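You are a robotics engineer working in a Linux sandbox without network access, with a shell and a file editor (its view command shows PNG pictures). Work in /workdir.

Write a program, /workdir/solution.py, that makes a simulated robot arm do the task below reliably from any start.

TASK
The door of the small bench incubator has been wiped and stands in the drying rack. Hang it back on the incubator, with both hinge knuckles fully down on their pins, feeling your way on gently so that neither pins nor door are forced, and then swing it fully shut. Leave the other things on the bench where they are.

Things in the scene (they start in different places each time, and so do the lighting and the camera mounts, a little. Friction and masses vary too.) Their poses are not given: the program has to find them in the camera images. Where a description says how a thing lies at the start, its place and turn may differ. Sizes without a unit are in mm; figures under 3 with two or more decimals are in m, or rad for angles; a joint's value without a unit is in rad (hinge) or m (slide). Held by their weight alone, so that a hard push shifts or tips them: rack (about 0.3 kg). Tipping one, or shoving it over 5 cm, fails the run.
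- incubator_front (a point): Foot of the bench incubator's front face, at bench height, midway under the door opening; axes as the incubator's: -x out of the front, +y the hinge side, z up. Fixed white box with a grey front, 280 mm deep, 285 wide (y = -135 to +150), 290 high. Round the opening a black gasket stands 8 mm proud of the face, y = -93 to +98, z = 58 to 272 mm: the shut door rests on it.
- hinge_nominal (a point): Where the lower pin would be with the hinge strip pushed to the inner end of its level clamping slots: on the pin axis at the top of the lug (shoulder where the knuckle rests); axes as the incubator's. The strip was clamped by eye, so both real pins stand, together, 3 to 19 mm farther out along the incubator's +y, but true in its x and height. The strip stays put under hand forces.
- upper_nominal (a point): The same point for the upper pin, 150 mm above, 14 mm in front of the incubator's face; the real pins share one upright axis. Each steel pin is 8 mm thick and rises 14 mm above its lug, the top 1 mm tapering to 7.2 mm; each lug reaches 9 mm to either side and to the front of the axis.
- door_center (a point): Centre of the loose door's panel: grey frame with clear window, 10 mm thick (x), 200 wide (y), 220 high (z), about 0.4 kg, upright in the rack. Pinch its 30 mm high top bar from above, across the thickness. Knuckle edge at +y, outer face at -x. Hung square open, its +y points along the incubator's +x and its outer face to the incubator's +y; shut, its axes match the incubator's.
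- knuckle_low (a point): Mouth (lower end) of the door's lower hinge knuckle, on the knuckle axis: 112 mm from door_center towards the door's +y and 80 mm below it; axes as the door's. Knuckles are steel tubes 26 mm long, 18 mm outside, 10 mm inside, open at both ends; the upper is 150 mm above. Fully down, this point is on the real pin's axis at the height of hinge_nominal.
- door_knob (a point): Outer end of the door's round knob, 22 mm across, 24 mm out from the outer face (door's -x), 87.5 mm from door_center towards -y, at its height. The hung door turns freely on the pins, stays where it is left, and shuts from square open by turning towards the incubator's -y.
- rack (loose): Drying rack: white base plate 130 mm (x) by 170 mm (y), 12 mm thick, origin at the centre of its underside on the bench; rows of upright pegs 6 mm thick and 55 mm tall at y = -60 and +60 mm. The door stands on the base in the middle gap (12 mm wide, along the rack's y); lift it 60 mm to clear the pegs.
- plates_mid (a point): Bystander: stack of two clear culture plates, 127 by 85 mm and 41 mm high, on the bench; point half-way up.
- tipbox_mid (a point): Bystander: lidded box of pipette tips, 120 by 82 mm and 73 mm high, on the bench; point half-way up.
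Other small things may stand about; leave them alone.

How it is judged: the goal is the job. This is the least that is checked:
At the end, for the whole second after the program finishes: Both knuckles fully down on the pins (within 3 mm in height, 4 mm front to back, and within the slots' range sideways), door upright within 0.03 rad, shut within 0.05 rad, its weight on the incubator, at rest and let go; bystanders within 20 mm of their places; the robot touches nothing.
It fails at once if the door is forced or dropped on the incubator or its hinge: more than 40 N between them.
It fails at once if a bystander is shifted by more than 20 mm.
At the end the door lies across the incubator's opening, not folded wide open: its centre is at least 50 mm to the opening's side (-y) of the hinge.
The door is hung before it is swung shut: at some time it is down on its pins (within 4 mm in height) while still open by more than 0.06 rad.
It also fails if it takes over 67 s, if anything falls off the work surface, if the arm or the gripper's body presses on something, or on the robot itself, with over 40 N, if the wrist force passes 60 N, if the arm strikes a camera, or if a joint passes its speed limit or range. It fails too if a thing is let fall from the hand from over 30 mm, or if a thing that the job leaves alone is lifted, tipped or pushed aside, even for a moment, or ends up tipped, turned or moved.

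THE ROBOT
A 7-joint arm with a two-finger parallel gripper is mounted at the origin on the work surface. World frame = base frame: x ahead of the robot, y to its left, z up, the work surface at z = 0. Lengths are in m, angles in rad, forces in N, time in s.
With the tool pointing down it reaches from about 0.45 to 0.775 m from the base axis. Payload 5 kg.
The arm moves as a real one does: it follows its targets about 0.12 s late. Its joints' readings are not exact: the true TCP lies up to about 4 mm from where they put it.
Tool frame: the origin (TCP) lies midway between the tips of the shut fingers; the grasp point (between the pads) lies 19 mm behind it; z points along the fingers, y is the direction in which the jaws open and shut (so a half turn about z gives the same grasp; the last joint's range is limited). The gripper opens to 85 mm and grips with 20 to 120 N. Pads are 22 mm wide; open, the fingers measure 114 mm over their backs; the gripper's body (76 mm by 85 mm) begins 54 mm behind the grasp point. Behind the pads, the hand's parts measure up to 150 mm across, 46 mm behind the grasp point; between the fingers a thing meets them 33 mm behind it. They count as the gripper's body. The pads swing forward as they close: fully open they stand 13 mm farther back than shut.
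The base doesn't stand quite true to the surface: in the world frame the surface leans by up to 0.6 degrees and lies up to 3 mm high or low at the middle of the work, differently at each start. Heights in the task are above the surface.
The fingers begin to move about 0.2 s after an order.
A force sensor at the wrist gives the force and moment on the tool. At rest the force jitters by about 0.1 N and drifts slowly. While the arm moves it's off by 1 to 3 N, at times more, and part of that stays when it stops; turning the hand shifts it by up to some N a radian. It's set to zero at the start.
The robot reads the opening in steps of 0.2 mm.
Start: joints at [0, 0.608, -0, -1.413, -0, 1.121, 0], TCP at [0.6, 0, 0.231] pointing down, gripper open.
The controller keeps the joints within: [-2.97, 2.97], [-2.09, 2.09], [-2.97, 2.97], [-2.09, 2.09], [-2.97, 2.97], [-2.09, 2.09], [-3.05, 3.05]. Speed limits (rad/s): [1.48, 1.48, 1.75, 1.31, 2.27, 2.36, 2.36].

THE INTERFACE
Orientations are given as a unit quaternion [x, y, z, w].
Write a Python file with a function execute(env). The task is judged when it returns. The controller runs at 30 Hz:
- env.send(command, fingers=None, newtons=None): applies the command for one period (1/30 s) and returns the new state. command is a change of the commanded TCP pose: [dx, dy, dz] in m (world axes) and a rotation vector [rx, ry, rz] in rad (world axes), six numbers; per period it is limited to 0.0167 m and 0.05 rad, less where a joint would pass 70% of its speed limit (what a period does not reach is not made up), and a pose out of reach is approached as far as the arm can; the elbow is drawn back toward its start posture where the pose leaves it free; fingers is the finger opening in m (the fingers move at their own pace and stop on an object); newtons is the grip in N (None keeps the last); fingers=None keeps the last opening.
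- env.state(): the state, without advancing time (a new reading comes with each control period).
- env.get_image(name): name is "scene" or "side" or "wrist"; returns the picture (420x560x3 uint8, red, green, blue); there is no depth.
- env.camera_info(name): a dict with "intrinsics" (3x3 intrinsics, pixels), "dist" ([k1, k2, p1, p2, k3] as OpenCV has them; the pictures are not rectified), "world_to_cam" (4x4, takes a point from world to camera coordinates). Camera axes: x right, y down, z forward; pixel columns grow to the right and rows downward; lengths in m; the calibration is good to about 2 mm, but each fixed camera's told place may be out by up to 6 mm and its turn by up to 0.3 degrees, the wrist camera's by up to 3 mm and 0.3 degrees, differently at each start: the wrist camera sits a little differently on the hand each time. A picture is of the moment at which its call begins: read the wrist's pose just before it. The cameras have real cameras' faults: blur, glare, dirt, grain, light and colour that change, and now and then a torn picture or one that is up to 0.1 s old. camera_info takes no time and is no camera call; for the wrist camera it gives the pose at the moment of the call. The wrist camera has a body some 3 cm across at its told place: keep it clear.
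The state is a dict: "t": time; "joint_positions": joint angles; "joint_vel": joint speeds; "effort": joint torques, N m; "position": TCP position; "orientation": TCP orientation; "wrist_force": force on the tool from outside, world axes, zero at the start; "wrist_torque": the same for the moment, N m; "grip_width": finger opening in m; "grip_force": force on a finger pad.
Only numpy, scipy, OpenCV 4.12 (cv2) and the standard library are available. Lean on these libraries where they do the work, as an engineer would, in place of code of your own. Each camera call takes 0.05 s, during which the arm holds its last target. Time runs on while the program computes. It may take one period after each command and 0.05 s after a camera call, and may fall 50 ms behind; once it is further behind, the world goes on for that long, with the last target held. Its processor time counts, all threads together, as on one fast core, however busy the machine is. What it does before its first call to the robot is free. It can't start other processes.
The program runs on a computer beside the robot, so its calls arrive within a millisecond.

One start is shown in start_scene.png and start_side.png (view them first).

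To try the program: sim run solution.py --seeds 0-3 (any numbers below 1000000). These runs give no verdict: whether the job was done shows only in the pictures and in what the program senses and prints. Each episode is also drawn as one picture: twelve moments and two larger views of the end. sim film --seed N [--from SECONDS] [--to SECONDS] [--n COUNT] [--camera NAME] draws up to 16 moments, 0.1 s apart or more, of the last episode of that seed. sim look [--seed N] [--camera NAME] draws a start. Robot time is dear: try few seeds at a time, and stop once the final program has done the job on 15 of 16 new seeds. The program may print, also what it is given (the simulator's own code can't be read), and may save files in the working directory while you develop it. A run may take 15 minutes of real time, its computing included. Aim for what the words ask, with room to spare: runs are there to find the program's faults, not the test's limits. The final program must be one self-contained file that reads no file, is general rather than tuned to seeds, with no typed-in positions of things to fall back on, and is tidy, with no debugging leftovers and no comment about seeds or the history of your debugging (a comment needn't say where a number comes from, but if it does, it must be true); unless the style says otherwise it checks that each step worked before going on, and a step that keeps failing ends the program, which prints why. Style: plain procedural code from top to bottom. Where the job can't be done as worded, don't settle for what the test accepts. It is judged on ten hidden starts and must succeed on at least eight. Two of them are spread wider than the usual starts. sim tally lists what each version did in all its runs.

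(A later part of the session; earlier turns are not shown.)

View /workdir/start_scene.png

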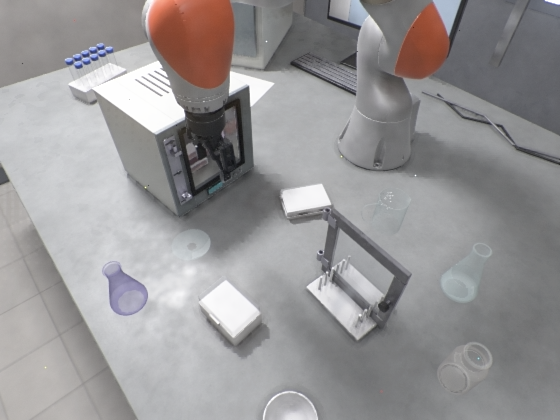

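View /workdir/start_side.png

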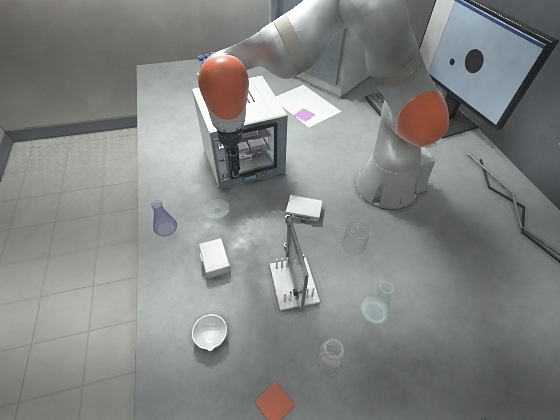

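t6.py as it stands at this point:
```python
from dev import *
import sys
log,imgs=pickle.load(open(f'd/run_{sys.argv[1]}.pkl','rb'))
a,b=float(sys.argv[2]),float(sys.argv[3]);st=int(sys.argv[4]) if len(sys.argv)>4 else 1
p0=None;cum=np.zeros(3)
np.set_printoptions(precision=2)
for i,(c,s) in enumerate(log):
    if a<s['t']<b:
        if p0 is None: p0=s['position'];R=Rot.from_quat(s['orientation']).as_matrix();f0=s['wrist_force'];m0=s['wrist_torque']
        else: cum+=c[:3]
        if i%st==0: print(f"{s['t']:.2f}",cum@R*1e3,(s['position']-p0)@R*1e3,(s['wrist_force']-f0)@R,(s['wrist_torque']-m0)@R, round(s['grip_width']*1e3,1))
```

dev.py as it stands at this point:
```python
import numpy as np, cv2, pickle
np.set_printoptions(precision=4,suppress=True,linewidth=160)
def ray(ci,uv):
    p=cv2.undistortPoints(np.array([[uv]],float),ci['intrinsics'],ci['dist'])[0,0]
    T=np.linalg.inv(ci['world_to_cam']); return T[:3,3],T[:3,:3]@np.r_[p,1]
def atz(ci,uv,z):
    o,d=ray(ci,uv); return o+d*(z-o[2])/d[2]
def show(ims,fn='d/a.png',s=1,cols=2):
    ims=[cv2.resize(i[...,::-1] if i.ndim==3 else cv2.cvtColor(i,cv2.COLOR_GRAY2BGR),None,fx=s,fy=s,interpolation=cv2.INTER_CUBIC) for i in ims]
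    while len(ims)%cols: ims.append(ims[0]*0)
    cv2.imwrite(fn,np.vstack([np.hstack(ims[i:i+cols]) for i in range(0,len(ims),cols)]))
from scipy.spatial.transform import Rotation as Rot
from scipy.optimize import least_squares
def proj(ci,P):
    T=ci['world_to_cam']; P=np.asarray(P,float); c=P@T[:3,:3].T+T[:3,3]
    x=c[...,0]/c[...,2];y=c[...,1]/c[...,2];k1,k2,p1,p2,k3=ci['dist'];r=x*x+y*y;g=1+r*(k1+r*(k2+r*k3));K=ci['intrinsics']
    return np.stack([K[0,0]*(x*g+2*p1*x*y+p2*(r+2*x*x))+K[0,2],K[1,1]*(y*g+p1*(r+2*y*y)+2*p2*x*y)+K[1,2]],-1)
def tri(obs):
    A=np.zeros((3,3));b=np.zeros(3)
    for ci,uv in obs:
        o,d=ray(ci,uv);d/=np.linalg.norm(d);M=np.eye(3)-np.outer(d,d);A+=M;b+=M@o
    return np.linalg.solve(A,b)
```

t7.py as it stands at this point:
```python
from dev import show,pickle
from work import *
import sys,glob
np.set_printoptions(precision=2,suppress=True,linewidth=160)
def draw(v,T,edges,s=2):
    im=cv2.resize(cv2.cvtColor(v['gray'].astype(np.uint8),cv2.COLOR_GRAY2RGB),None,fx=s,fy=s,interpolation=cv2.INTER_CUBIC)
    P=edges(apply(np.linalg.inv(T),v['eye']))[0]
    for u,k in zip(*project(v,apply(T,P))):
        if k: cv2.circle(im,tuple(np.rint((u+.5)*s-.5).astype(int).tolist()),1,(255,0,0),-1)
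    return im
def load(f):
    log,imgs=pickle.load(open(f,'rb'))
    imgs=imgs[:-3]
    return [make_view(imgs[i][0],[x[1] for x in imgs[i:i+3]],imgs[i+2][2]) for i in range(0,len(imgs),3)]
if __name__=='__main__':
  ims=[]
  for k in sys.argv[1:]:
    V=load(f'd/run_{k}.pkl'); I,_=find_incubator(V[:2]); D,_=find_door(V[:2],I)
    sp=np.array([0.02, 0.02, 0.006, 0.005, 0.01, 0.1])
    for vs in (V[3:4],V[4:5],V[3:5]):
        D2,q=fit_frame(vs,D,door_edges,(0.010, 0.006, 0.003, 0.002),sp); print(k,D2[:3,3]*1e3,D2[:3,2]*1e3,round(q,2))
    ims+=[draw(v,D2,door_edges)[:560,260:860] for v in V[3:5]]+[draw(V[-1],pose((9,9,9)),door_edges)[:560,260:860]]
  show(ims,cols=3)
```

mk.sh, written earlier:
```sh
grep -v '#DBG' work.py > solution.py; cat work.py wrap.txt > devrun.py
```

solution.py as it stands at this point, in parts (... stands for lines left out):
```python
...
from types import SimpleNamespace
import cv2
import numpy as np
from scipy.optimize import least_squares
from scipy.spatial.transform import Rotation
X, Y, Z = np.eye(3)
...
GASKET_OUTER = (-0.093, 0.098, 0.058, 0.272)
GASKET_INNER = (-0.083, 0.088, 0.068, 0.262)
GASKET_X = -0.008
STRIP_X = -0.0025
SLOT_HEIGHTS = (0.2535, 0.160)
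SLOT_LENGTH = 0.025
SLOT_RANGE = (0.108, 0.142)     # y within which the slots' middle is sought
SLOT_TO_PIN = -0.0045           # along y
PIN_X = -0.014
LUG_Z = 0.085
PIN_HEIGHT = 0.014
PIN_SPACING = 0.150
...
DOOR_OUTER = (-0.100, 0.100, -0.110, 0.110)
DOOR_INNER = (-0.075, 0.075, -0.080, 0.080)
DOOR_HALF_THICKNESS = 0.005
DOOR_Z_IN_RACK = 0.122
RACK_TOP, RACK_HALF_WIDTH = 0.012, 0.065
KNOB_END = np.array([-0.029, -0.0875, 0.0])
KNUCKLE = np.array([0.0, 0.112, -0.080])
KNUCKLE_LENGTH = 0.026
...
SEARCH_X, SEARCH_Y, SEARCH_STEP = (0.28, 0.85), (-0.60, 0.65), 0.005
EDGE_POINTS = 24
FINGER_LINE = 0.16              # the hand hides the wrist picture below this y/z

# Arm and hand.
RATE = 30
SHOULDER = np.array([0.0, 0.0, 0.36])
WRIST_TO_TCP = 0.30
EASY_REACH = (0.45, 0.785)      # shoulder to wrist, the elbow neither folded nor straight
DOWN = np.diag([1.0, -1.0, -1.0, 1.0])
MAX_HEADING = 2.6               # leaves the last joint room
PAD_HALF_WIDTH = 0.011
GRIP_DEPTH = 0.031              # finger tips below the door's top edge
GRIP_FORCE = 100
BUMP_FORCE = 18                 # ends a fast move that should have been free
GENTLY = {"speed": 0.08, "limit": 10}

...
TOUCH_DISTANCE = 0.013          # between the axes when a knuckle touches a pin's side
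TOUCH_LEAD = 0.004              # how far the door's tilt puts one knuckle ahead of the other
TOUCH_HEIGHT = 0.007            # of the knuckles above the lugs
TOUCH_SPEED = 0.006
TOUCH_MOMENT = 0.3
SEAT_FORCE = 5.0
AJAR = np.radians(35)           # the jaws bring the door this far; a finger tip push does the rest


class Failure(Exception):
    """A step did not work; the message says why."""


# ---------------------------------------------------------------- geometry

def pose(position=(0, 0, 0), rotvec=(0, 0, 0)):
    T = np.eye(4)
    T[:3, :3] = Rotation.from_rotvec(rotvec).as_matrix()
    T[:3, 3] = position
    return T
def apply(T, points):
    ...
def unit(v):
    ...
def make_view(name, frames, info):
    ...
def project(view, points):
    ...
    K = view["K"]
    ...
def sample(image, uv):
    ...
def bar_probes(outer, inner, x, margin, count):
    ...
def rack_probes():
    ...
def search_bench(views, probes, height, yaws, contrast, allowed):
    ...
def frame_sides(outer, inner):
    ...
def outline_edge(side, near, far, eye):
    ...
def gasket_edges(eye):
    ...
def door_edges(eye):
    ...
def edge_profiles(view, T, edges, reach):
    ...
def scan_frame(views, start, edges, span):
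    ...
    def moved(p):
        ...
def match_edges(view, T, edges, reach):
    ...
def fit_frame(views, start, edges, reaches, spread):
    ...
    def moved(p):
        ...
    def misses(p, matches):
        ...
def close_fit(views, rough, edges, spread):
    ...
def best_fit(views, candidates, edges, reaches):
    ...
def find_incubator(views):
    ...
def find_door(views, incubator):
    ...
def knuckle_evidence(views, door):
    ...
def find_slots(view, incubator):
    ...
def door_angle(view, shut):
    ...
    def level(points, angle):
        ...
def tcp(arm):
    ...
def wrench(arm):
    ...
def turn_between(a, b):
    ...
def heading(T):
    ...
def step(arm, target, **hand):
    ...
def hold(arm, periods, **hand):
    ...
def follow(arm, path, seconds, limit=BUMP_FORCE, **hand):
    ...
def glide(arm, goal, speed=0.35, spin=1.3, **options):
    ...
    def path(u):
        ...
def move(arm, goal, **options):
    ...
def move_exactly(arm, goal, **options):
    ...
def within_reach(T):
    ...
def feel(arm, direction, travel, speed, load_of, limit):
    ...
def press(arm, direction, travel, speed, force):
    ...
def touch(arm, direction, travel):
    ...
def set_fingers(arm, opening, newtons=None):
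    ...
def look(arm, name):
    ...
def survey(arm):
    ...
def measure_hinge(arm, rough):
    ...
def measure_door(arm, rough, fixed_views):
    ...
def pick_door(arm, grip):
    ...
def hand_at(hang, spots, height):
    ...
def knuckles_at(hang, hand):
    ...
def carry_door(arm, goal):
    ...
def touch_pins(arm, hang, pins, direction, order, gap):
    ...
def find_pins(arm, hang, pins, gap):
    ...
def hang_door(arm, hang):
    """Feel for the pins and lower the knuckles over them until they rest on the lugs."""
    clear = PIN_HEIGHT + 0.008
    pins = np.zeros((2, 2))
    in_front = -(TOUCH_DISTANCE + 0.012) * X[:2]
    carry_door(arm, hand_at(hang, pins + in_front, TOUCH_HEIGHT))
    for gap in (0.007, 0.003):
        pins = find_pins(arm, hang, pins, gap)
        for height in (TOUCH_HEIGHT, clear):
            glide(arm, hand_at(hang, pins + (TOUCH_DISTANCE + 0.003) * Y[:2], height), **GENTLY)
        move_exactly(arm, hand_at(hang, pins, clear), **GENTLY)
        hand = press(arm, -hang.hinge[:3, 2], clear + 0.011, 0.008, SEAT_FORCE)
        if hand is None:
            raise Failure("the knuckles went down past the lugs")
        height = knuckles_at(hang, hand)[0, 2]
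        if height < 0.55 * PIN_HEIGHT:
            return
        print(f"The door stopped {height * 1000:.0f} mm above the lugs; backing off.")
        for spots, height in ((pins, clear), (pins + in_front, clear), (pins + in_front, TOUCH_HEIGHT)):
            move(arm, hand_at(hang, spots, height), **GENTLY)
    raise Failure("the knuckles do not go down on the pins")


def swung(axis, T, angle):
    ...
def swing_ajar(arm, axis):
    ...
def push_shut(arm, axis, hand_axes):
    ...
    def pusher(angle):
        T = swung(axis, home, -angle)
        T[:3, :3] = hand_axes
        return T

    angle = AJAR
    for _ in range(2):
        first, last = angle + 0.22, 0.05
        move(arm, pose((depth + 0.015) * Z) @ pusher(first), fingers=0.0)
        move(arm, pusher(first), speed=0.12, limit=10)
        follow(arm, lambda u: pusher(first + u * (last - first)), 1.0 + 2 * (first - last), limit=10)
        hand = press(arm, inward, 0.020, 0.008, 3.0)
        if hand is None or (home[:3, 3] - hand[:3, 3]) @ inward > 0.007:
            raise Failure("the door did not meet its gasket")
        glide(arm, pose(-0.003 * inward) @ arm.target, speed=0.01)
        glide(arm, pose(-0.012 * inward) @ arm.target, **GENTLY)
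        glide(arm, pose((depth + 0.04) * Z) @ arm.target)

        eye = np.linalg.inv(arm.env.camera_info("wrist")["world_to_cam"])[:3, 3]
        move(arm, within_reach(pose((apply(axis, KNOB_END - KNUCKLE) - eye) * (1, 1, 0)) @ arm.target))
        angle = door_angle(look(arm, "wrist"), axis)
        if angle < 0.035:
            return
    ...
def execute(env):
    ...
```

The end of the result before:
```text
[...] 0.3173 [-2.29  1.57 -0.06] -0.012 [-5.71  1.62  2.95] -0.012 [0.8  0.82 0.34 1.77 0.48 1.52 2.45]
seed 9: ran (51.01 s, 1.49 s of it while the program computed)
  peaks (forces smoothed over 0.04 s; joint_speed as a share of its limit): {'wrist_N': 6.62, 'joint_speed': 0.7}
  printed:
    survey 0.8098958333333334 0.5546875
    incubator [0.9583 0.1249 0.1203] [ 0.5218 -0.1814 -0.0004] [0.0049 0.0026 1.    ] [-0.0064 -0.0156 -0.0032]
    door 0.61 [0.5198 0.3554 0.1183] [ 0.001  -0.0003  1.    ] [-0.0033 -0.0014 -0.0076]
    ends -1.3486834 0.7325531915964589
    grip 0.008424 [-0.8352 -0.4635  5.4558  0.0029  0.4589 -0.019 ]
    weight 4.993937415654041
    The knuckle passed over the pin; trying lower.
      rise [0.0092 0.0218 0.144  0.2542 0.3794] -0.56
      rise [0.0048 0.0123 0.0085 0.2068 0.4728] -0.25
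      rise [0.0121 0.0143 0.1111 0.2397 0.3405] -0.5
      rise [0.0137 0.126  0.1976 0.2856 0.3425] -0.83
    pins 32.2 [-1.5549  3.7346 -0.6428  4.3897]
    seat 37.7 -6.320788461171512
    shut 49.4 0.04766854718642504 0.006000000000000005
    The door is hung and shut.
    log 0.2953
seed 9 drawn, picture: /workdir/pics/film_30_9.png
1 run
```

```bash
cd /workdir; python3 t6.py 0.2953 34.3 38 3 | cut -c1-110; python3 -c "
from dev import *
log,_=pickle.load(open('d/run_0.2953.pkl','rb')); print(np.abs([s['joint_positions'] for c,s in log]).max(0))"
sed -i 's/MAX_HEADING = 2.6 /MAX_HEADING = 2.45/' work.py; sh mk.sh
python3 - <<'E'
s=open('/workdir/devrun.py').read()
s=s.replace("        pins = find_pins(arm, hang, pins, gap)\n","        pins = find_pins(arm, hang, pins, gap) + (gap > 0.005) * np.array([-0.001, -0.0035])\n")
s=s.replace('''        if height < 0.55 * PIN_HEIGHT:
''','''        if height < 0.55 * PIN_HEIGHT:
            for d in (X, -X, Y, -Y):
                move(arm, hand_at(hang, pins, height + 0.005), **GENTLY); hold(arm, 4)
                h = touch(arm, hang.hinge[:3, :3] @ d, 0.004)
                print("play", d, (knuckles_at(hang, h)[0, :2] - pins[0]) * 1000)
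            raise Failure("test over")
''')
open('/workdir/faults.py','w').write(s)
E
sim run faults.py --seeds 3
```

```text
34.38 [-0.    0.    0.53] [-0.    0.    0.53] [ 0.05  0.36 -0.26] [-0.03 -0.01 -0.01] 8.4
34.48 [-0.01  0.01  1.33] [-0.01  0.    1.33] [-0.08 -0.3  -0.06] [-0.01 -0.03 -0.01] 8.4
34.58 [-0.01  0.01  2.13] [-0.01  0.01  2.13] [ 0.03 -0.17  0.24] [-0.02 -0.01 -0.02] 8.4
34.67 [-0.02  0.01  2.93] [-0.02  0.02  2.93] [ 0.29 -0.05 -0.31] [-0.01 -0.01 -0.  ] 8.4
34.77 [-0.02  0.02  3.73] [-0.03  0.02  3.73] [ 0.06  0.12 -0.11] [-0.01 -0.   -0.02] 8.4
34.88 [-0.03  0.02  4.53] [-0.03  0.02  4.53] [ 0.   -0.01  0.02] [-0.02  0.    0.  ] 8.4
34.98 [-0.03  0.02  5.33] [-0.03  0.02  5.33] [ 0.42 -0.04 -0.08] [-0.02 -0.01 -0.  ] 8.4
35.08 [-0.04  0.03  6.13] [-0.03  0.03  6.13] [0.02 0.13 0.16] [-0.01 -0.01  0.01] 8.4
35.17 [-0.04  0.03  6.93] [-0.05  0.03  6.93] [-0.19 -0.47 -0.27] [-0.03 -0.01 -0.01] 8.4
35.27 [-0.05  0.03  7.73] [-0.05  0.03  7.73] [ 0.14 -0.13 -0.48] [-0.03  0.01  0.  ] 8.4
35.38 [-0.05  0.04  8.53] [-0.05  0.03  8.53] [-0.    0.01  0.05] [-0.03 -0.02  0.  ] 8.4
35.48 [-0.06  0.04  9.33] [-0.05  0.04  9.33] [ 0.48 -0.48 -0.18] [-0.02 -0.01 -0.01] 8.4
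35.58 [-0.06  0.04 10.13] [-0.06  0.04 10.13] [-0.12 -0.25 -0.  ] [-0.02 -0.01  0.01] 8.4
35.67 [-0.07  0.05 10.93] [-0.06  0.04 10.93] [-0.03  0.03 -0.36] [-0.01 -0.03 -0.  ] 8.4
35.77 [-0.07  0.05 11.73] [-0.07  0.05 11.72] [ 0.51 -0.3  -1.08] [ 0. -0. -0.] 8.4
35.88 [-0.08  0.05 12.53] [-0.07  0.1  12.44] [ 1.14 -0.69 -3.3 ] [ 0.04 -0.15  0.03] 8.4
35.98 [-0.08  0.06 13.33] [-0.13  0.09 13.2 ] [-1.16 -1.63 -0.17] [ 0.27 -0.27  0.17] 8.4
36.08 [-0.09  0.06 14.13] [-0.21 -0.06 14.14] [-1.1  -1.3  -0.35] [ 0.3  -0.38  0.16] 8.4
36.17 [-0.09  0.07 14.93] [-0.24 -0.05 14.93] [-1.1  -1.51 -0.72] [ 0.35 -0.42  0.17] 8.4
36.27 [-0.1   0.07 15.73] [-0.26 -0.06 15.74] [-1.46 -1.87 -0.98] [ 0.34 -0.44  0.18] 8.4
36.38 [-0.1   0.07 16.53] [-0.27 -0.06 16.54] [-1.68 -1.9  -0.91] [ 0.38 -0.45  0.18] 8.4
36.48 [-0.11  0.08 17.33] [-0.29 -0.06 17.34] [-1.88 -1.65 -1.12] [ 0.4  -0.48  0.19] 8.4
36.58 [-0.11  0.08 18.13] [-0.3  -0.06 18.14] [-1.56 -2.29 -0.72] [ 0.41 -0.5   0.21] 8.4
36.67 [-0.12  0.08 18.93] [-0.31 -0.06 18.94] [-1.64 -2.27 -0.21] [ 0.41 -0.51  0.22] 8.4
36.77 [-0.12  0.09 19.73] [-0.32 -0.07 19.74] [-1.68 -1.75 -0.63] [ 0.43 -0.5   0.23] 8.4
36.88 [-0.12  0.09 20.53] [-0.33 -0.06 20.54] [-2.08 -1.82 -0.92] [ 0.43 -0.51  0.22] 8.4
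36.98 [-0.13  0.09 21.33] [-0.33 -0.06 21.34] [-2.03 -1.98 -0.95] [ 0.42 -0.53  0.23] 8.4
37.08 [-0.13  0.1  22.13] [-0.34 -0.06 22.14] [-1.76 -2.21 -0.99] [ 0.44 -0.52  0.22] 8.4
37.17 [-0.14  0.1  22.93] [-0.35 -0.06 22.94] [-1.79 -2.3  -0.84] [ 0.42 -0.55  0.23] 8.4
37.27 [-0.14  0.1  23.73] [-0.36 -0.06 23.74] [-1.55 -1.94 -0.84] [ 0.44 -0.54  0.22] 8.4
37.38 [-0.15  0.11 24.53] [-0.36 -0.06 24.54] [-1.92 -2.03 -0.97] [ 0.45 -0.54  0.22] 8.4
37.48 [-0.15  0.11 25.33] [-0.38 -0.06 25.34] [-2.07 -1.89 -0.77] [ 0.45 -0.56  0.24] 8.4
37.58 [-0.16  0.11 26.13] [-0.35 -0.04 26.11] [-0.76 -2.34 -2.94] [ 0.47 -0.48  0.25] 8.4
37.67 [-0.16  0.11 25.67] [-0.3   0.06 26.7 ] [ 0.5  -2.45 -7.33] [ 0.52 -0.61  0.29] 8.4
37.77 [-0.16  0.11 25.67] [-0.35  0.04 26.53] [-1.03 -2.29 -4.1 ] [ 0.48 -0.81  0.26] 8.4
37.88 [-0.16  0.11 25.67] [-0.37  0.04 26.42] [-1.35 -1.96 -3.55] [ 0.44 -0.78  0.22] 8.4
37.98 [-0.16  0.11 25.67] [-0.22  0.21 26.31] [ 0.08  0.43 -4.99] [-0.01 -0.03  0.  ] 21.8
[0.713  0.9929 0.3446 1.7656 0.6769 1.715  2.7627]
seed 3: ran (44.14 s, 1.48 s of it while the program computed)
  peaks (forces smoothed over 0.04 s; joint_speed as a share of its limit): {'wrist_N': 6.6, 'joint_speed': 0.7}
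  printed:
    survey 0.9296875 0.6614583333333334
    incubator [0.8542 0.1146 0.2683] [ 0.4996 -0.1859 -0.0047] [-0.0037 -0.0023  1.    ] [ 0.      0.0005 -0.0021]
    door 0.6 [0.5688 0.1831 0.1182] [-0.0041 -0.0006  1.    ] [-0.0018 -0.0001 -0.004 ]
    ends 1.0763221 -1.7952205710409432
    grip 0.008424 [-1.048  -0.4048  5.5524 -0.0796  0.2912 -0.0366]
    weight 5.281369671344482
      rise [0.0191 0.0173 0.0666 0.1847 0.3172] -0.46
      rise [0.0135 0.0113 0.0099 0.1283 0.5797] -0.17
      rise [0.0033 0.0144 0.0278 0.2109 0.3376] -0.42
      rise [0.0138 0.1431 0.2126 0.2771 0.3664] -0.86
    pins 26.1 [-0.7224 -3.7645 -0.9688 -3.9646]
    seat 29.1 12.91016337301007
    The door stopped 13 mm above the lugs; backing off.
      rise [0.0149 0.0388 0.1573 0.2937 0.4008] -0.58
      rise [0.0092 0.0095 0.0143 0.0085 0.3069] -0.19
      rise [0.0267 0.057  0.1228 0.2095 0.3203] -0.4
      rise [0.0157 0.093  0.1904 0.2624 0.3457] -0.73
    pins 37.8 [-0.0794 -0.347  -0.2951 -0.8269]
    seat 42.5 -0.7267239468960185
    Stopped: the hand or the door ran into something.
    log 0.2926
seed 3 drawn, picture: /workdir/pics/film_31_3.png
1 run
```

```bash
cd /workdir; python3 - <<'E'
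s=open('work.py').read()
s=s.replace('''        for spots, height in ((pins, clear), (pins + in_front, clear), (pins + in_front, TOUCH_HEIGHT)):
            move(arm, hand_at(hang, spots, height), **GENTLY)
''','''        move(arm, hand_at(hang, pins, clear), speed=0.03)
        for height in (clear, TOUCH_HEIGHT):
            move(arm, hand_at(hang, pins + in_front, height), **GENTLY)
''')
s=s.replace('''        if height < 0.55 * PIN_HEIGHT:
''','''        if height < 0.55 * PIN_HEIGHT:
            print(f"The knuckles rest {height * 1000:+.1f} mm from where the camera put the lugs.")
''')
s=s.replace('''        if angle < 0.035:
''','''        print(f"The door's knob shows it {angle:.3f} rad open.")
        if angle < 0.035:
''')
s=s.replace("# ---------------------------------------------------------------- geometry","# ---------------------------------------------------------------- geometry")
open('work.py','w').write(s)
E
sh mk.sh; cat solution.py
```

```text
"""Hang the incubator's door on its pins and swing it shut.

The cameras find the incubator (by its gasket), the hinge strip (by its slots)
and the door (by its frame). The pins are then located by touching them with the
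knuckles, the door is lowered on to them under a force guard and pushed shut.

Poses are 4x4 matrices; lengths are in m.
"""
from types import SimpleNamespace

import cv2
import numpy as np
from scipy.optimize import least_squares
from scipy.spatial.transform import Rotation

X, Y, Z = np.eye(3)

# Incubator, in the frame of incubator_front. Rectangles are (y0, y1, z0, z1).
GASKET_OUTER = (-0.093, 0.098, 0.058, 0.272)
GASKET_INNER = (-0.083, 0.088, 0.068, 0.262)
GASKET_X = -0.008
STRIP_X = -0.0025
SLOT_HEIGHTS = (0.2535, 0.160)
SLOT_LENGTH = 0.025
SLOT_RANGE = (0.108, 0.142)     # y within which the slots' middle is sought
SLOT_TO_PIN = -0.0045           # along y
PIN_X = -0.014
LUG_Z = 0.085
PIN_HEIGHT = 0.014
PIN_SPACING = 0.150

# Door, in the frame of door_center.
DOOR_OUTER = (-0.100, 0.100, -0.110, 0.110)
DOOR_INNER = (-0.075, 0.075, -0.080, 0.080)
DOOR_HALF_THICKNESS = 0.005
DOOR_Z_IN_RACK = 0.122
RACK_TOP, RACK_HALF_WIDTH = 0.012, 0.065
KNOB_END = np.array([-0.029, -0.0875, 0.0])
KNUCKLE = np.array([0.0, 0.112, -0.080])
KNUCKLE_LENGTH = 0.026

# Vision.
SEARCH_X, SEARCH_Y, SEARCH_STEP = (0.28, 0.85), (-0.60, 0.65), 0.005
EDGE_POINTS = 24
FINGER_LINE = 0.16              # the hand hides the wrist picture below this y/z

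# Arm and hand.
RATE = 30
SHOULDER = np.array([0.0, 0.0, 0.36])
WRIST_TO_TCP = 0.30
EASY_REACH = (0.45, 0.785)      # shoulder to wrist, the elbow neither folded nor straight
DOWN = np.diag([1.0, -1.0, -1.0, 1.0])
MAX_HEADING = 2.45              # leaves the last joint room
PAD_HALF_WIDTH = 0.011
GRIP_DEPTH = 0.031              # finger tips below the door's top edge
GRIP_FORCE = 100
BUMP_FORCE = 18                 # ends a fast move that should have been free
GENTLY = {"speed": 0.08, "limit": 10}

# Feeling for the pins.
TOUCH_DISTANCE = 0.013          # between the axes when a knuckle touches a pin's side
TOUCH_LEAD = 0.004              # how far the door's tilt puts one knuckle ahead of the other
TOUCH_HEIGHT = 0.007            # of the knuckles above the lugs
TOUCH_SPEED = 0.006
TOUCH_MOMENT = 0.3
SEAT_FORCE = 5.0

AJAR = np.radians(35)           # the jaws bring the door this far; a finger tip push does the rest


class Failure(Exception):
    """A step did not work; the message says why."""


# ---------------------------------------------------------------- geometry

def pose(position=(0, 0, 0), rotvec=(0, 0, 0)):
    T = np.eye(4)
    T[:3, :3] = Rotation.from_rotvec(rotvec).as_matrix()
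    T[:3, 3] = position
    return T


def apply(T, points):
    return np.asarray(points) @ T[:3, :3].T + T[:3, 3]


def unit(v):
    return v / np.linalg.norm(v, axis=-1, keepdims=True)


# ------------------------------------------------------------------ vision

def make_view(name, frames, info):
    gray = np.median([cv2.cvtColor(f, cv2.COLOR_RGB2GRAY) for f in frames], axis=0)
    to_cam = np.asarray(info["world_to_cam"])
    return {"gray": gray.astype(np.float32), "K": np.asarray(info["intrinsics"]),
            "dist": np.asarray(info["dist"]), "to_cam": to_cam,
            "eye": np.linalg.inv(to_cam)[:3, 3], "on_hand": name == "wrist"}


def project(view, points):
    """Pixel positions of world points, and whether each one is in sight."""
    c = apply(view["to_cam"], points)
    xy = c[..., :2] / np.maximum(c[..., 2:], 1e-3)
    k1, k2, _, _, k3 = view["dist"]
    r2 = np.minimum((xy ** 2).sum(-1, keepdims=True), 1.2)
    K = view["K"]
    uv = xy * (1 + r2 * (k1 + r2 * (k2 + r2 * k3))) * K.diagonal()[:2] + K[:2, 2]
    size = np.array(view["gray"].shape[::-1])
    seen = ((uv > 3) & (uv < size - 4)).all(-1)
    if view["on_hand"]:
        seen &= xy[..., 1] < FINGER_LINE
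    return uv, seen


def sample(image, uv):
    return cv2.remap(image, uv.astype(np.float32), None, cv2.INTER_LINEAR,
                     borderMode=cv2.BORDER_REPLICATE)


def bar_probes(outer, inner, x, margin, count):
    """Triples of points (on a bar, either side of it) round a rectangular frame."""
    (y0, y1, z0, z1), (a0, a1, b0, b1) = outer, inner
    probes = []
    for z in np.linspace(b0 + 0.015, b1 - 0.015, count):
        for lo, hi in ((y0, a0), (a1, y1)):
            probes.append([(x, y, z) for y in ((lo + hi) / 2, lo - margin, hi + margin)])
    for y in np.linspace(a0 + 0.012, a1 - 0.012, count):
        for lo, hi in ((z0, b0), (b1, z1)):
            probes.append([(x, y, z) for z in ((lo + hi) / 2, lo - 1.5 * margin, hi + 1.5 * margin)])
    return np.array(probes)


def rack_probes():
    """Triples of points (on the bench, two on the white base) along the rack's sides."""
    z = RACK_TOP - DOOR_Z_IN_RACK
    return np.array([[(side * (RACK_HALF_WIDTH + step), y, z) for step in (0.022, -0.008, -0.018)]
                     for side in (-1, 1) for y in (-0.04, -0.015, 0.015, 0.04)])


def search_bench(views, probes, height, yaws, contrast, allowed):
    """The likeliest upright poses, best first: each triple's first point should be its darkest.

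    Every height that the probes use is rectified once, so that a probe's values
    for all places on the bench are one slice of an array.
    """
    pad = 28
    xs, ys = (np.arange(lo - pad * SEARCH_STEP, hi + pad * SEARCH_STEP, SEARCH_STEP)
              for lo, hi in (SEARCH_X, SEARCH_Y))
    grid = np.stack(np.meshgrid(xs, ys, [0.0], indexing="ij"), -1)[:, :, 0]
    places = grid[pad:-pad, pad:-pad]
    rows, cols = places.shape[:2]
    levels, level_of = np.unique(probes[..., 2].round(4), return_inverse=True)
    level_of = level_of.reshape(probes.shape[:2])

    stacks = []
    for view in views:
        image = 60 * np.log(cv2.GaussianBlur(view["gray"], (0, 0), 0.8) + 10) - 130
        planes = []
        for level in levels:
            uv, seen = project(view, grid + (height + level) * Z)
            plane = sample(image, uv).astype(np.uint8)
            planes.append((np.where(seen, plane, 0), np.where(seen, plane, 255)))
        stacks.append(planes)

    found = []
    for yaw in yaws:
        turn = pose(rotvec=yaw * Z)
        cells = np.rint(apply(turn, probes)[..., :2] / SEARCH_STEP).astype(int) + pad
        score = np.zeros((rows, cols), np.uint16)
        for planes in stacks:
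            for cell, level in zip(cells, level_of):
                dark, one, other = (planes[k][n == 0][i:i + rows, j:j + cols]
                                    for n, ((i, j), k) in enumerate(zip(cell, level)))
                score += cv2.min(cv2.subtract(cv2.min(one, other), dark), contrast)
        _, best, _, (j, i) = cv2.minMaxLoc(score * allowed(places, turn[:3, 0]))
        found.append((best, pose(places[i, j] + height * Z, yaw * Z)))
    found.sort(key=lambda item: -item[0])
    return [T for _, T in found]


def frame_sides(outer, inner):
    """The eight sides of a frame's bars: (y, z) of both ends and the direction out of the bar."""
    return [(start, end, sign * outward)
            for (y0, y1, z0, z1), sign in ((outer, 1), (inner, -1))
            for start, end, outward in (((y0, z0), (y0, z1), -Y), ((y1, z0), (y1, z1), Y),
                                        ((y0, z0), (y1, z0), -Z), ((y0, z1), (y1, z1), Z))]


def outline_edge(side, near, far, eye):
    """Of a side's edges on the near and far face (x), the one that bounds the bar as seen from eye."""
    start, end, outward = side
    x = far if (eye - np.r_[near, start]) @ outward > 0 else near
    return np.r_[x, start], np.r_[x, end], outward, True


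def gasket_edges(eye):
    """Edges as (start, end, direction out of the bar, whether the bar is surely the darker side)."""
    return [outline_edge(side, GASKET_X, 0.0, eye) for side in frame_sides(GASKET_OUTER, GASKET_INNER)]


def door_edges(eye):
    """As gasket_edges. The door's top is shiny, and reflections hide the window's lower edge."""
    near = np.copysign(DOOR_HALF_THICKNESS, eye[0])
    edges = []
    for start, end, outward in frame_sides(DOOR_OUTER, DOOR_INNER):
        if outward[2] <= 0:
            edges.append(outline_edge((start, end, outward), near, -near, eye))
        elif start[1] > 0:
            edges += [(np.r_[x, start], np.r_[x, end], outward, x == near) for x in (near, -near)]
    return edges


def edge_profiles(view, T, edges, reach):
    """For points along the edges in sight: the rise in brightness across them, out to reach (m)."""
    start, end, outward, darker = (np.repeat(part, EDGE_POINTS, axis=0)
                                   for part in zip(*edges(apply(np.linalg.inv(T), view["eye"]))))
    points = start + (end - start) * np.resize(np.linspace(0.07, 0.93, EDGE_POINTS), len(start))[:, None]
    uv, seen = project(view, apply(T, points))
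    tangent = unit(project(view, apply(T, points + 1e-3 * unit(end - start)))[0] - uv + 1e-9)
    normal = tangent[:, ::-1] * (1, -1)
    out = project(view, apply(T, points + 1e-3 * outward))[0] - uv
    normal *= np.where((normal * out).sum(1) < 0, -1, 1)[:, None]

    width = max(1.5, reach * view["K"][0, 0] / np.linalg.norm(view["eye"] - apply(T, points.mean(0))))
    steps = np.arange(-np.ceil(width) - 1.5, np.ceil(width) + 1.6, 0.5)
    image = cv2.GaussianBlur(view["gray"], (0, 0), 0.7)
    across = uv[:, None] + steps[:, None] * normal[:, None]
    profile = sum(sample(image, across + k * tangent[:, None]) for k in (-1.5, 0, 1.5)) / 3
    slope = profile[:, 2:] - profile[:, :-2]
    slope = np.where(darker[:, None], slope, np.abs(slope))
    return SimpleNamespace(points=points[seen], uv=uv[seen], normal=normal[seen], width=width, steps=steps[1:-1],
                           slope=slope[seen], strength=(slope / (profile[:, 1:-1] + 20))[seen])


def scan_frame(views, start, edges, span):
    """The pose within span (x, y, z, turn about z) of start whose edges lie on the most contrast."""
    def moved(p):
        return start @ pose(p[:3], p[3] * Z)

    axes = [np.linspace(-limit, limit, count) for limit, count in zip(span, (15, 15, 9, 9))]
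    grid = np.stack(np.meshgrid(*axes), -1).reshape(-1, 4).astype(np.float32)
    score = np.zeros(len(grid))
    for view in views:
        e = edge_profiles(view, start, edges, 2.5 * span[0])
        gain = np.array([((project(view, apply(moved(p), e.points))[0] - e.uv) * e.normal).sum(1) / 1e-4
                         for p in 1e-4 * np.eye(4)], np.float32)
        index = np.rint(2 * (grid @ gain - e.steps[0])).astype(int).clip(0, len(e.steps) - 1)
        score += np.tanh(e.strength / 0.06)[np.arange(len(e.points)), index].sum(1)
    return moved(grid[np.argmax(score)])


def match_edges(view, T, edges, reach):
    """Edge points, their normals in the picture, where they were found, and how many were sought."""
    e = edge_profiles(view, T, edges, reach)
    peak = (e.slope[:, 1:-1] > e.slope[:, :-2]) & (e.slope[:, 1:-1] >= e.slope[:, 2:])
    k = np.argmax(peak * e.strength[:, 1:-1] * np.exp(-0.5 * (e.steps[1:-1] / e.width) ** 2), 1) + 1
    i = np.arange(len(k))
    before, at, after = e.slope[i, k - 1], e.slope[i, k], e.slope[i, k + 1]
    shift = e.steps[k] + 0.25 * (after - before) / np.maximum(2 * at - before - after, 1e-6)
    found = peak[i, k - 1] & (e.strength[i, k] > 0.025)
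    return e.points[found], e.normal[found], (e.uv + shift[:, None] * e.normal)[found], len(k)


def fit_frame(views, start, edges, reaches, spread):
    """Refine a pose on the pictures; returns it and the share of the outline that fits.

    spread says how far each of the pose's six numbers is expected to change.
    """
    def moved(p):
        return start @ pose(p[:3], p[3:])

    def misses(p, matches):
        return np.concatenate([((project(view, apply(moved(p), points))[0] - uv) * normal).sum(1)
                               for view, (points, normal, uv, _) in zip(views, matches)])

    p = np.zeros(6)
    for reach in reaches:
        matches = [match_edges(view, moved(p), edges, reach) for view in views]
        p = least_squares(lambda q: np.r_[0.3 * np.arcsinh(2 * misses(q, matches)), q / spread],
                          p, x_scale=0.01, max_nfev=8).x
    return moved(p), (np.abs(misses(p, matches)) < 1).sum() / max(1, sum(m[3] for m in matches))


def close_fit(views, rough, edges, spread):
    """Fit a roughly known frame on the wrist camera's pictures, scanning first so as not to mistake an edge."""
    for span in ((0.024, 0.024, 0.010, 0.08), (0.010, 0.010, 0.006, 0.04)):
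        rough = scan_frame(views, rough, edges, span)
    return fit_frame(views, rough, edges, (0.003, 0.002, 0.002), np.array(spread))


def best_fit(views, candidates, edges, reaches):
    """Fit the first few candidates as upright things on the bench and keep the best."""
    spread = np.array([0.02, 0.02, 0.002, 0.003, 0.003, 0.1])
    return max((fit_frame(views, T, edges, reaches, spread) for T in candidates), key=lambda fit: fit[1])


def find_incubator(views):
    """The incubator's pose, its front facing the cameras, and how well it fits."""
    eye = views[0]["eye"]
    candidates = search_bench(views, bar_probes(GASKET_OUTER, GASKET_INNER, GASKET_X / 2, 0.008, 5), 0.0,
                              np.radians(np.arange(0, 360, 6)), 25,
                              lambda places, x_axis: places @ x_axis > eye @ x_axis)
    return best_fit(views, candidates[:2], gasket_edges, (0.008, 0.005, 0.003))


def find_door(views, incubator):
    """The door's pose in the rack, but for which of its edges has the knuckles."""
    probes = np.vstack([bar_probes(DOOR_OUTER, DOOR_INNER, 0.0, 0.010, 5), rack_probes()])
    inward = incubator[:3, 0]
    candidates = search_bench(views, probes, DOOR_Z_IN_RACK, np.radians(np.arange(0, 180, 4)), 10,
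                              lambda places, _: places @ inward < incubator[:3, 3] @ inward - 0.08)
    return best_fit(views, candidates[:4], door_edges, (0.010, 0.006, 0.004))


def knuckle_evidence(views, door):
    """How much the pictures show knuckles and a dark knob where this pose has them."""
    angles = np.linspace(0, 2 * np.pi, 12, endpoint=False)
    circle = np.c_[np.cos(angles), np.sin(angles), 0 * angles]
    disc = np.array([radius * circle for radius in (0.002, 0.005, 0.007, 0.009)])
    ball = np.array([0.005 * circle[:, [2, 0, 1]]])
    evidence = 0.0
    for view in views:
        image = np.log(cv2.GaussianBlur(view["gray"], (0, 0), 0.6) + 10)
        for rise in (0, PIN_SPACING):
            rim = KNUCKLE + (rise + KNUCKLE_LENGTH) * Z + disc
            evidence += sample(image, project(view, apply(door, rim))[0]).std()
        evidence -= 0.5 * sample(image, project(view, apply(door, KNOB_END + 0.007 * X + ball))[0]).mean()
    return evidence


def find_slots(view, incubator):
    """y of the middle of the hinge strip's dark slots, and their contrast."""
    step, edge = 0.00025, 0.003
    half = SLOT_LENGTH / 2
    ys = np.arange(SLOT_RANGE[0] - half - edge, SLOT_RANGE[1] + half + edge, step)
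< truncated lines 338-404 >
...nt(np.ceil(seconds * RATE)) + 1)[1:]:
        step(arm, path(u * u * (3 - 2 * u)), **hand)
        if np.linalg.norm(arm.state["wrist_force"] - rest) > limit:
            step(arm, tcp(arm))
            raise Failure("the hand or the door ran into something")


def glide(arm, goal, speed=0.35, spin=1.3, **options):
    """Command a straight move, turning the way the last joint has room for."""
    start = arm.target
    shift, turn = goal[:3, 3] - start[:3, 3], turn_between(start, goal)
    if abs(heading(goal) - heading(start) - turn[2]) > np.pi:
        turn = turn - 2 * np.pi * unit(turn)

    def path(u):
        T = pose(rotvec=u * turn) @ start
        T[:3, 3] = start[:3, 3] + u * shift
        return T

    distance, angle = np.linalg.norm(shift), np.linalg.norm(turn)
    follow(arm, path, max(1.5 * distance / speed, 1.5 * angle / spin, 2.4 * np.sqrt(distance), 0.25), **options)


def move(arm, goal, **options):
    """Go to a pose and come to rest, making up what the joints' speed limits cut off."""
    for _ in range(4):
        glide(arm, goal, **options)
        for _ in range(20):
            before = tcp(arm)
            hold(arm, 1)
            if np.abs(tcp(arm) - before).max() < 2e-4:
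                break
        if np.linalg.norm(tcp(arm)[:3, 3] - goal[:3, 3]) < 0.001:
            return
        arm.target = tcp(arm)
    raise Failure("a pose is out of the arm's reach")


def move_exactly(arm, goal, **options):
    """Go to a pose, then take out the small error that is left."""
    move(arm, goal, **options)
    hold(arm, 6)
    arm.target = tcp(arm)
    glide(arm, goal, **options)


def within_reach(T):
    """The pose, shifted level towards or away from the base as far as the elbow needs."""
    wrist = T[:3, 3] - WRIST_TO_TCP * T[:3, 2] - SHOULDER
    radius = np.linalg.norm(wrist[:2])
    least, most = np.sqrt(np.maximum(np.square(EASY_REACH) - wrist[2] ** 2, 0))
    return pose((np.clip(radius, least, most) - radius) * unit(wrist * (1, 1, 0))) @ T


def feel(arm, direction, travel, speed, load_of, limit):
    """Creep along a direction until load_of(change of force and moment) passes the limit.

    Returns the hand's poses and the loads on the way, or None if nothing was met.
    """
    rest = hold(arm, 4)
    start = arm.target
    poses, loads = [], []
    for distance in np.arange(0, travel, speed / RATE):
        step(arm, pose(distance * direction) @ start)
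        change = wrench(arm) - rest
        poses.append(tcp(arm))
        loads.append(load_of(change))
        if loads[-1] > limit or np.linalg.norm(change[:3]) > BUMP_FORCE:
            lead = (arm.target[:3, 3] - poses[-1][:3, 3]) @ direction
            step(arm, pose(-lead * direction) @ arm.target)
            return np.array(poses), np.array(loads)
    return None


def press(arm, direction, travel, speed, force):
    """Creep until something pushes back with this force; returns the hand's pose there, or None."""
    felt = feel(arm, direction, travel, speed, lambda change: -change[:3] @ direction, force)
    return felt[0][-1] if felt else None


def touch(arm, direction, travel):
    """The hand's pose at which the door first met something, or None.

    The moment at the wrist shows a touch far more clearly than the force. The door
    gives in the grip as it builds up, so its rise is traced back to zero.
    """
    felt = feel(arm, direction, travel, TOUCH_SPEED, lambda change: np.linalg.norm(change[3:]), TOUCH_MOMENT)
    if not felt:
        return None
    poses, moments = felt
    way = (poses[:, :3, 3] - poses[-1, :3, 3]) @ direction
    quiet = np.flatnonzero(moments < 0.2 * TOUCH_MOMENT)
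    first = min(quiet[-1] + 1, len(way) - 2) if len(quiet) else 0
    onset = np.polyfit(moments[first:], way[first:], 1)[1]
    glide(arm, pose(-0.0015 * direction) @ arm.target, limit=10)
    return pose(np.clip(onset, -0.0015, 0) * direction) @ poses[-1]


def set_fingers(arm, opening, newtons=None):
    """Work the fingers and wait until they stop; returns the opening."""
    hold(arm, 9, fingers=opening, newtons=newtons)
    for _ in range(20):
        before = arm.state["grip_width"]
        hold(arm, 3)
        if abs(arm.state["grip_width"] - before) < 3e-4:
            break
    return arm.state["grip_width"]


def look(arm, name):
    """A view from three pictures, whose median drops grain and a torn frame."""
    frames = [arm.env.get_image(name) for _ in range(3)]
    return make_view(name, frames, arm.env.camera_info(name))


# ------------------------------------------------------------------- steps

def survey(arm):
    """Raise the hand out of the fixed cameras' way; rough poses of the incubator and the door."""
    move(arm, pose((-0.05, 0, 0.20)) @ arm.target @ pose(rotvec=1.2 * Z))
    for _ in range(3):
        views = [look(arm, "scene"), look(arm, "side")]
        incubator, incubator_fit = find_incubator(views)
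        door, door_fit = find_door(views, incubator)
        if incubator_fit > 0.5 and door_fit > 0.35:
            return incubator, door, views
    raise Failure("the fixed cameras do not show the incubator and the door")


def measure_hinge(arm, rough):
    """The lower pin's frame (on its lug, with the incubator's axes), from the wrist camera."""
    for y in (0.04, 0.0, 0.08):
        move(arm, within_reach(rough @ pose((-0.15, y, 0.255)) @ DOWN @ pose(rotvec=0.8 * Y)))
        view = look(arm, "wrist")
        incubator, fit = close_fit([view], rough, gasket_edges, (0.02, 0.02, 0.01, 0.005, 0.005, 0.1))
        slot_y, contrast = find_slots(view, incubator)
        if fit > 0.6 and contrast > 0.06:
            return incubator @ pose((PIN_X, slot_y + SLOT_TO_PIN, LUG_Z))
    raise Failure("the wrist camera does not show the gasket and the hinge strip's slots")


def measure_door(arm, rough, fixed_views):
    """The door's pose from the wrist camera, and the hand's pose for gripping it."""
    half_turn = pose(rotvec=np.pi * Z)
    on_top_bar = pose((0, 0, DOOR_OUTER[3]), np.pi / 2 * Z) @ DOWN
    if not -MAX_HEADING < heading(rough @ on_top_bar) < np.pi - MAX_HEADING:
        rough = rough @ half_turn

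    # Look at the frame's face from beside it, from where the arm reaches best.
    stands = [rough @ pose((side, -0.05, 0.045)) @ on_top_bar @ pose(rotvec=2 * side * X)
              for side in (0.12, -0.12, 0.07, -0.07)]
    stands.sort(key=lambda T: max(np.linalg.norm(within_reach(T) - T), 0.07))
    views = []
    for stand in stands:
        move(arm, within_reach(stand))
        views.append(look(arm, "wrist"))
        if len(views) > 1:
            door, fit = close_fit(views, rough, door_edges, (0.02, 0.02, 0.01, 0.005, 0.01, 0.1))
            if fit > 0.4:
                break
    else:
        raise Failure("the wrist camera does not show the door's frame")

    # The door may lean in the rack's gap; the jaws will set it upright about its top bar.
    bar = pose((0, 0, DOOR_OUTER[3] - GRIP_DEPTH / 2))
    door = door @ bar @ pose(rotvec=np.arcsin(door[2, 0]) * Y) @ np.linalg.inv(bar)
    grip = door @ on_top_bar @ pose(GRIP_DEPTH * Z)
    return max(door, door @ half_turn, key=lambda T: knuckle_evidence(views + fixed_views, T)), grip


def pick_door(arm, grip):
    """Pinch the top bar and lift the door clear of the rack."""
    move(arm, pose(0.06 * Z) @ grip, fingers=0.045)
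    move(arm, grip, speed=0.12, limit=10)
    empty = hold(arm, 4)
    width = set_fingers(arm, 0.0, GRIP_FORCE)
    if abs(width - 2 * DOOR_HALF_THICKNESS) > 0.005:
        raise Failure(f"the fingers closed to {width * 1000:.0f} mm, not on the door's top bar")
    move(arm, pose(0.075 * Z) @ grip, speed=0.12)
    weight = (empty - hold(arm, 4))[2]
    if not 1.0 < weight < 8.0:
        raise Failure(f"the hand carries {weight:.1f} N, which is not the door's weight")


def hand_at(hang, spots, height):
    """Hand pose that puts the lower and upper knuckle at two (x, y) in the hinge's frame."""
    tilt = np.cross(Z, np.r_[spots[1] - spots[0], 0]) / PIN_SPACING
    return hang.hinge @ pose(np.r_[spots[0], height], tilt) @ np.linalg.inv(hang.in_hand)


def knuckles_at(hang, hand):
    """Both knuckles' mouths in the hinge's frame."""
    return apply(np.linalg.inv(hang.hinge) @ hand @ hang.in_hand, [(0, 0, 0), (0, 0, PIN_SPACING)])


def carry_door(arm, goal):
    """Over the things on the bench to above the goal, then down."""
    above = within_reach(pose(0.08 * Z) @ goal)
    glide(arm, within_reach(pose((above[2, 3] - arm.target[2, 3]) * Z) @ arm.target))
    move(arm, above, speed=0.3, spin=1.0)
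    move(arm, goal, speed=0.12, limit=10)


def touch_pins(arm, hang, pins, direction, order, gap):
    """Touch each pin with the side of its knuckle, the door tilted so that only that one can touch.

    Returns where the two knuckles were, and the pins' places corrected along the direction.
    """
    pins = pins.copy()
    touched = np.zeros((2, 2))
    for k, corrects in zip(order, ([0, 1], [order[1]])):
        spots = pins - (TOUCH_DISTANCE + gap + TOUCH_LEAD) * direction
        spots[k] += TOUCH_LEAD * direction
        for _ in range(2):
            move(arm, hand_at(hang, spots, TOUCH_HEIGHT), **GENTLY)
            hand = touch(arm, hang.hinge[:3, :2] @ direction, 2 * gap + 0.004)
            if hand is not None:
                break
            print("The knuckle passed over the pin; trying lower.")
            move(arm, hand_at(hang, spots, TOUCH_HEIGHT), **GENTLY)
            hang.hinge = hang.hinge @ pose(-0.005 * Z)
        else:
            raise Failure("there is no pin where the camera put it")
        touched[k] = knuckles_at(hang, hand)[k, :2]
        pins[corrects] += ((touched[k] - pins[k]) @ direction + TOUCH_DISTANCE) * direction
        gap = 0.003
    return touched, pins


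def find_pins(arm, hang, pins, gap):
    """(x, y) of both pins in the hinge's frame, by touch from the front and from the outer side.

    pins is the guess so far, good to within gap. Ends with the knuckles beside the pins.
    """
    front, side = -X[:2], Y[:2]
    from_front, pins = touch_pins(arm, hang, pins, -front, (0, 1), gap)
    pins = pins + 0.001 * front     # keeps the knuckles off the hinge strip
    for offset in ((TOUCH_DISTANCE + 0.003) * front, TOUCH_DISTANCE * (front + side) + gap * side):
        glide(arm, hand_at(hang, pins + offset, TOUCH_HEIGHT), **GENTLY)
    from_side, pins = touch_pins(arm, hang, pins, -side, (1, 0), gap)
    touches = np.array([from_front, from_side])
    return least_squares(lambda p: (np.linalg.norm(touches - p.reshape(2, 2), axis=2) / TOUCH_DISTANCE - 1).ravel(),
                         pins.ravel(), x_scale=1e-3).x.reshape(2, 2)


def hang_door(arm, hang):
    """Feel for the pins and lower the knuckles over them until they rest on the lugs."""
    clear = PIN_HEIGHT + 0.008
    pins = np.zeros((2, 2))
    in_front = -(TOUCH_DISTANCE + 0.012) * X[:2]
    carry_door(arm, hand_at(hang, pins + in_front, TOUCH_HEIGHT))
    for gap in (0.007, 0.003):
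        pins = find_pins(arm, hang, pins, gap)
        for height in (TOUCH_HEIGHT, clear):
            glide(arm, hand_at(hang, pins + (TOUCH_DISTANCE + 0.003) * Y[:2], height), **GENTLY)
        move_exactly(arm, hand_at(hang, pins, clear), **GENTLY)
        hand = press(arm, -hang.hinge[:3, 2], clear + 0.011, 0.008, SEAT_FORCE)
        if hand is None:
            raise Failure("the knuckles went down past the lugs")
        height = knuckles_at(hang, hand)[0, 2]
        if height < 0.55 * PIN_HEIGHT:
            print(f"The knuckles rest {height * 1000:+.1f} mm from where the camera put the lugs.")
            return
        print(f"The door stopped {height * 1000:.0f} mm above the lugs; backing off.")
        move(arm, hand_at(hang, pins, clear), speed=0.03)
        for height in (clear, TOUCH_HEIGHT):
            move(arm, hand_at(hang, pins + in_front, height), **GENTLY)
    raise Failure("the knuckles do not go down on the pins")


def swung(axis, T, angle):
    """A pose turned about the hinge; a positive angle shuts the door."""
    return axis @ pose(rotvec=angle * Z) @ np.linalg.inv(axis) @ T


def swing_ajar(arm, axis):
    """Let go, swing the door most of the way between the loose jaws, and lift the hand off it."""
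    if set_fingers(arm, 0.026, 20) < 0.02:
        raise Failure("the fingers did not let go of the door")
    start = arm.target
    follow(arm, lambda u: swung(axis, start, u * (np.pi / 2 - AJAR)), 2.2, limit=10)
    move(arm, pose((GRIP_DEPTH + 0.015) * Z) @ arm.target, speed=0.15)


def push_shut(arm, axis, hand_axes):
    """Push the door on to its gasket with the shut finger tips and see that it stays there."""
    inward, depth = axis[:3, 0], 0.020
    home = axis @ pose((-DOOR_HALF_THICKNESS - PAD_HALF_WIDTH, -0.165, DOOR_OUTER[3] - KNUCKLE[2] - depth))

    def pusher(angle):
        T = swung(axis, home, -angle)
        T[:3, :3] = hand_axes
        return T

    angle = AJAR
    for _ in range(2):
        first, last = angle + 0.22, 0.05
        move(arm, pose((depth + 0.015) * Z) @ pusher(first), fingers=0.0)
        move(arm, pusher(first), speed=0.12, limit=10)
        follow(arm, lambda u: pusher(first + u * (last - first)), 1.0 + 2 * (first - last), limit=10)
        hand = press(arm, inward, 0.020, 0.008, 3.0)
        if hand is None or (home[:3, 3] - hand[:3, 3]) @ inward > 0.007:
            raise Failure("the door did not meet its gasket")
        glide(arm, pose(-0.003 * inward) @ arm.target, speed=0.01)
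        glide(arm, pose(-0.012 * inward) @ arm.target, **GENTLY)
        glide(arm, pose((depth + 0.04) * Z) @ arm.target)

        eye = np.linalg.inv(arm.env.camera_info("wrist")["world_to_cam"])[:3, 3]
        move(arm, within_reach(pose((apply(axis, KNOB_END - KNUCKLE) - eye) * (1, 1, 0)) @ arm.target))
        angle = door_angle(look(arm, "wrist"), axis)
        print(f"The door's knob shows it {angle:.3f} rad open.")
        if angle < 0.035:
            return
    raise Failure("the door does not stay shut")


def execute(env):
    arm = SimpleNamespace(env=env, state=env.state())
    arm.target = tcp(arm)
    try:
        incubator, door, fixed_views = survey(arm)
        hinge = measure_hinge(arm, incubator)
        door, grip = measure_door(arm, door, fixed_views)
        pick_door(arm, grip)

        # The lower knuckle in the hand, with the axes the hinge has when the door is square open.
        hang = SimpleNamespace(hinge=hinge, in_hand=np.linalg.inv(grip) @ door @ pose(KNUCKLE, np.pi / 2 * Z))
        hang_door(arm, hang)

        # The hinge's axis: front to back as the camera saw it, sideways and in height as it was felt.
        seated = tcp(arm)
        axis = hang.hinge @ pose(knuckles_at(hang, seated)[0] * (0, 1, 1))
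        swing_ajar(arm, axis)
        push_shut(arm, axis, seated[:3, :3])
        print("The door is hung and shut.")
    except Failure as failure:
        print(f"Stopped: {failure}.")
```

```bash
cd /workdir; cat > t11.py <<'E'
from t7 import *
import work
for f in sorted(glob.glob('d/run_*')):
    V=load(f); I,qi=find_incubator(V[:2]); D,qd=find_door(V[:2],I)
    Dt,_=close_fit(V[3:5],D,door_edges,(0.02, 0.02, 0.01, 0.005, 0.01, 0.1))
    out=[]
    for vs in (V[1:2],V[:2]):
        D1,q=find_door(vs,I); e=np.linalg.inv(Dt)@D1
        out+=[e[:3,3]*1e3,round(e[1,0],2),round(q,2)]
    ang=[np.degrees(np.arctan(abs(e[0]/e[1]))).round() for e in (apply(np.linalg.inv(Dt),v['eye']) for v in V[:2])]
    print(f[6:12],np.array(ang),*out)
E
python3 t11.py
```

```text
0.2427 [88. 55.] [-0.61 -4.13  3.14] 0.02 0.73 [0.25 0.17 5.4 ] -0.01 0.59
0.2556 [75. 39.] [ -1.65 -11.25   2.38] 0.01 0.64 [ 2.49 -3.16  1.72] 0.03 0.59
0.2689 [31.  2.] [-5.86 -8.76 -3.66] 0.02 0.7 [-5.47 -1.35 -3.83] 0.01 0.68
0.2696 [48.  9.] [ 2.58 16.67  2.49] 0.01 0.61 [-3.59  0.84  0.2 ] -0.0 0.62
0.2764 [60. 32.] [ 6.6  -7.65  6.71] 0.01 0.77 [ 5.07 -4.64 10.46] -0.02 0.59
0.2792 [76. 54.] [-1.22 -6.8  -1.  ] 0.02 0.71 [-1.08 -1.92 -1.47] 0.0 0.5
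0.2926 [45. 11.] [ -75.22 -277.12    4.07] 0.99 0.4 [ 1.8  -0.05  3.96] 0.02 0.66
0.2953 [45.  4.] [-7.25 10.73  3.68] -0.07 0.42 [-2.91 -2.07  7.58] 0.03 0.55
0.2954 [85. 37.] [ 0.24 -3.45 -0.62] 0.02 0.78 [0.75 1.86 4.52] -0.01 0.68
0.2987 [66. 20.] [10.34  2.97  3.58] -0.01 0.65 [10.54  2.68  2.38] 0.01 0.55
0.3067 [57. 24.] [-2.89  0.03  0.94] 0.02 0.75 [-2.98 -1.78  0.09] 0.02 0.73
0.3143 [36.  1.] [-99.47 -84.85   1.85] -0.99 0.29 [-7.55 -1.97  4.13] 0.05 0.49
0.3173 [40.  2.] [-1.71 10.92  2.17] 0.02 0.73 [-0.93 -1.62  2.45] 0.0 0.74
```

```bash
cd /workdir; python3 - <<'E'
s=open('work.py').read()
s=s.replace('''    found.sort(key=lambda item: -item[0])
    return [T for _, T in found]
''','''    ranked = []
    for _, T in sorted(found, key=lambda item: -item[0]):
        if sum(np.linalg.norm(T[:3, 3] - other[:3, 3]) < 0.04 for other in ranked) < 3:
            ranked.append(T)
    return ranked
''')
s=s.replace('''    for all places on the bench are one slice of an array.
''','''    for all places on the bench are one slice of an array. At most three poses are
    kept from any one place.
''')
s=s.replace("candidates[:4], door_edges","candidates[:10], door_edges").replace("candidates[:2], gasket_edges","candidates[:3], gasket_edges")
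s=s.replace('''    """Pixel positions of world points, and whether each one is in sight."""''','''    """Pixel positions of world points, and whether each one is in sight.

    Written out because cv2.projectPoints also works out derivatives, too slowly for whole grids.
    """''')
s=s.replace("Fit the first few candidates as upright","Fit the candidates as upright")
open('work.py','w').write(s)
E
python3 t11.py; sh mk.sh; python3 -m pyflakes solution.py 2>&1 | head
```

```text
0.2427 [88. 55.] [-0.81 -2.95  2.82] 0.0 0.71 [0.25 0.17 5.4 ] -0.01 0.59
0.2556 [75. 39.] [ -1.65 -11.25   2.38] 0.01 0.64 [ 2.49 -3.16  1.72] 0.03 0.59
0.2689 [31.  2.] [-5.86 -8.76 -3.66] 0.02 0.7 [-5.47 -1.35 -3.83] 0.01 0.68
0.2696 [48.  9.] [ 2.58 16.67  2.49] 0.01 0.61 [-3.59  0.84  0.2 ] -0.0 0.62
0.2764 [60. 32.] [ 6.6  -7.65  6.71] 0.01 0.77 [ 5.07 -4.64 10.46] -0.02 0.59
0.2792 [76. 54.] [-1.22 -6.8  -1.  ] 0.02 0.71 [-1.08 -1.92 -1.47] 0.0 0.5
0.2926 [45. 11.] [ 0.82 -8.59  3.51] 0.03 0.59 [ 1.8  -0.05  3.96] 0.02 0.66
0.2953 [45.  4.] [-3.01 17.5   3.63] 0.03 0.56 [-2.91 -2.07  7.58] 0.03 0.55
0.2954 [85. 37.] [ 0.24 -3.45 -0.62] 0.02 0.78 [0.75 1.86 4.52] -0.01 0.68
0.2987 [66. 20.] [10.34  2.97  3.58] -0.01 0.65 [10.54  2.68  2.38] 0.01 0.55
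0.3067 [57. 24.] [-2.89  0.03  0.94] 0.02 0.75 [-2.98 -1.78  0.09] 0.02 0.73
0.3143 [36.  1.] [-16.   280.17   2.36] -0.99 0.3 [-7.55 -1.97  4.13] 0.05 0.49
0.3173 [40.  2.] [-1.71 10.92  2.17] 0.02 0.73 [-0.93 -1.62  2.45] 0.0 0.74
```

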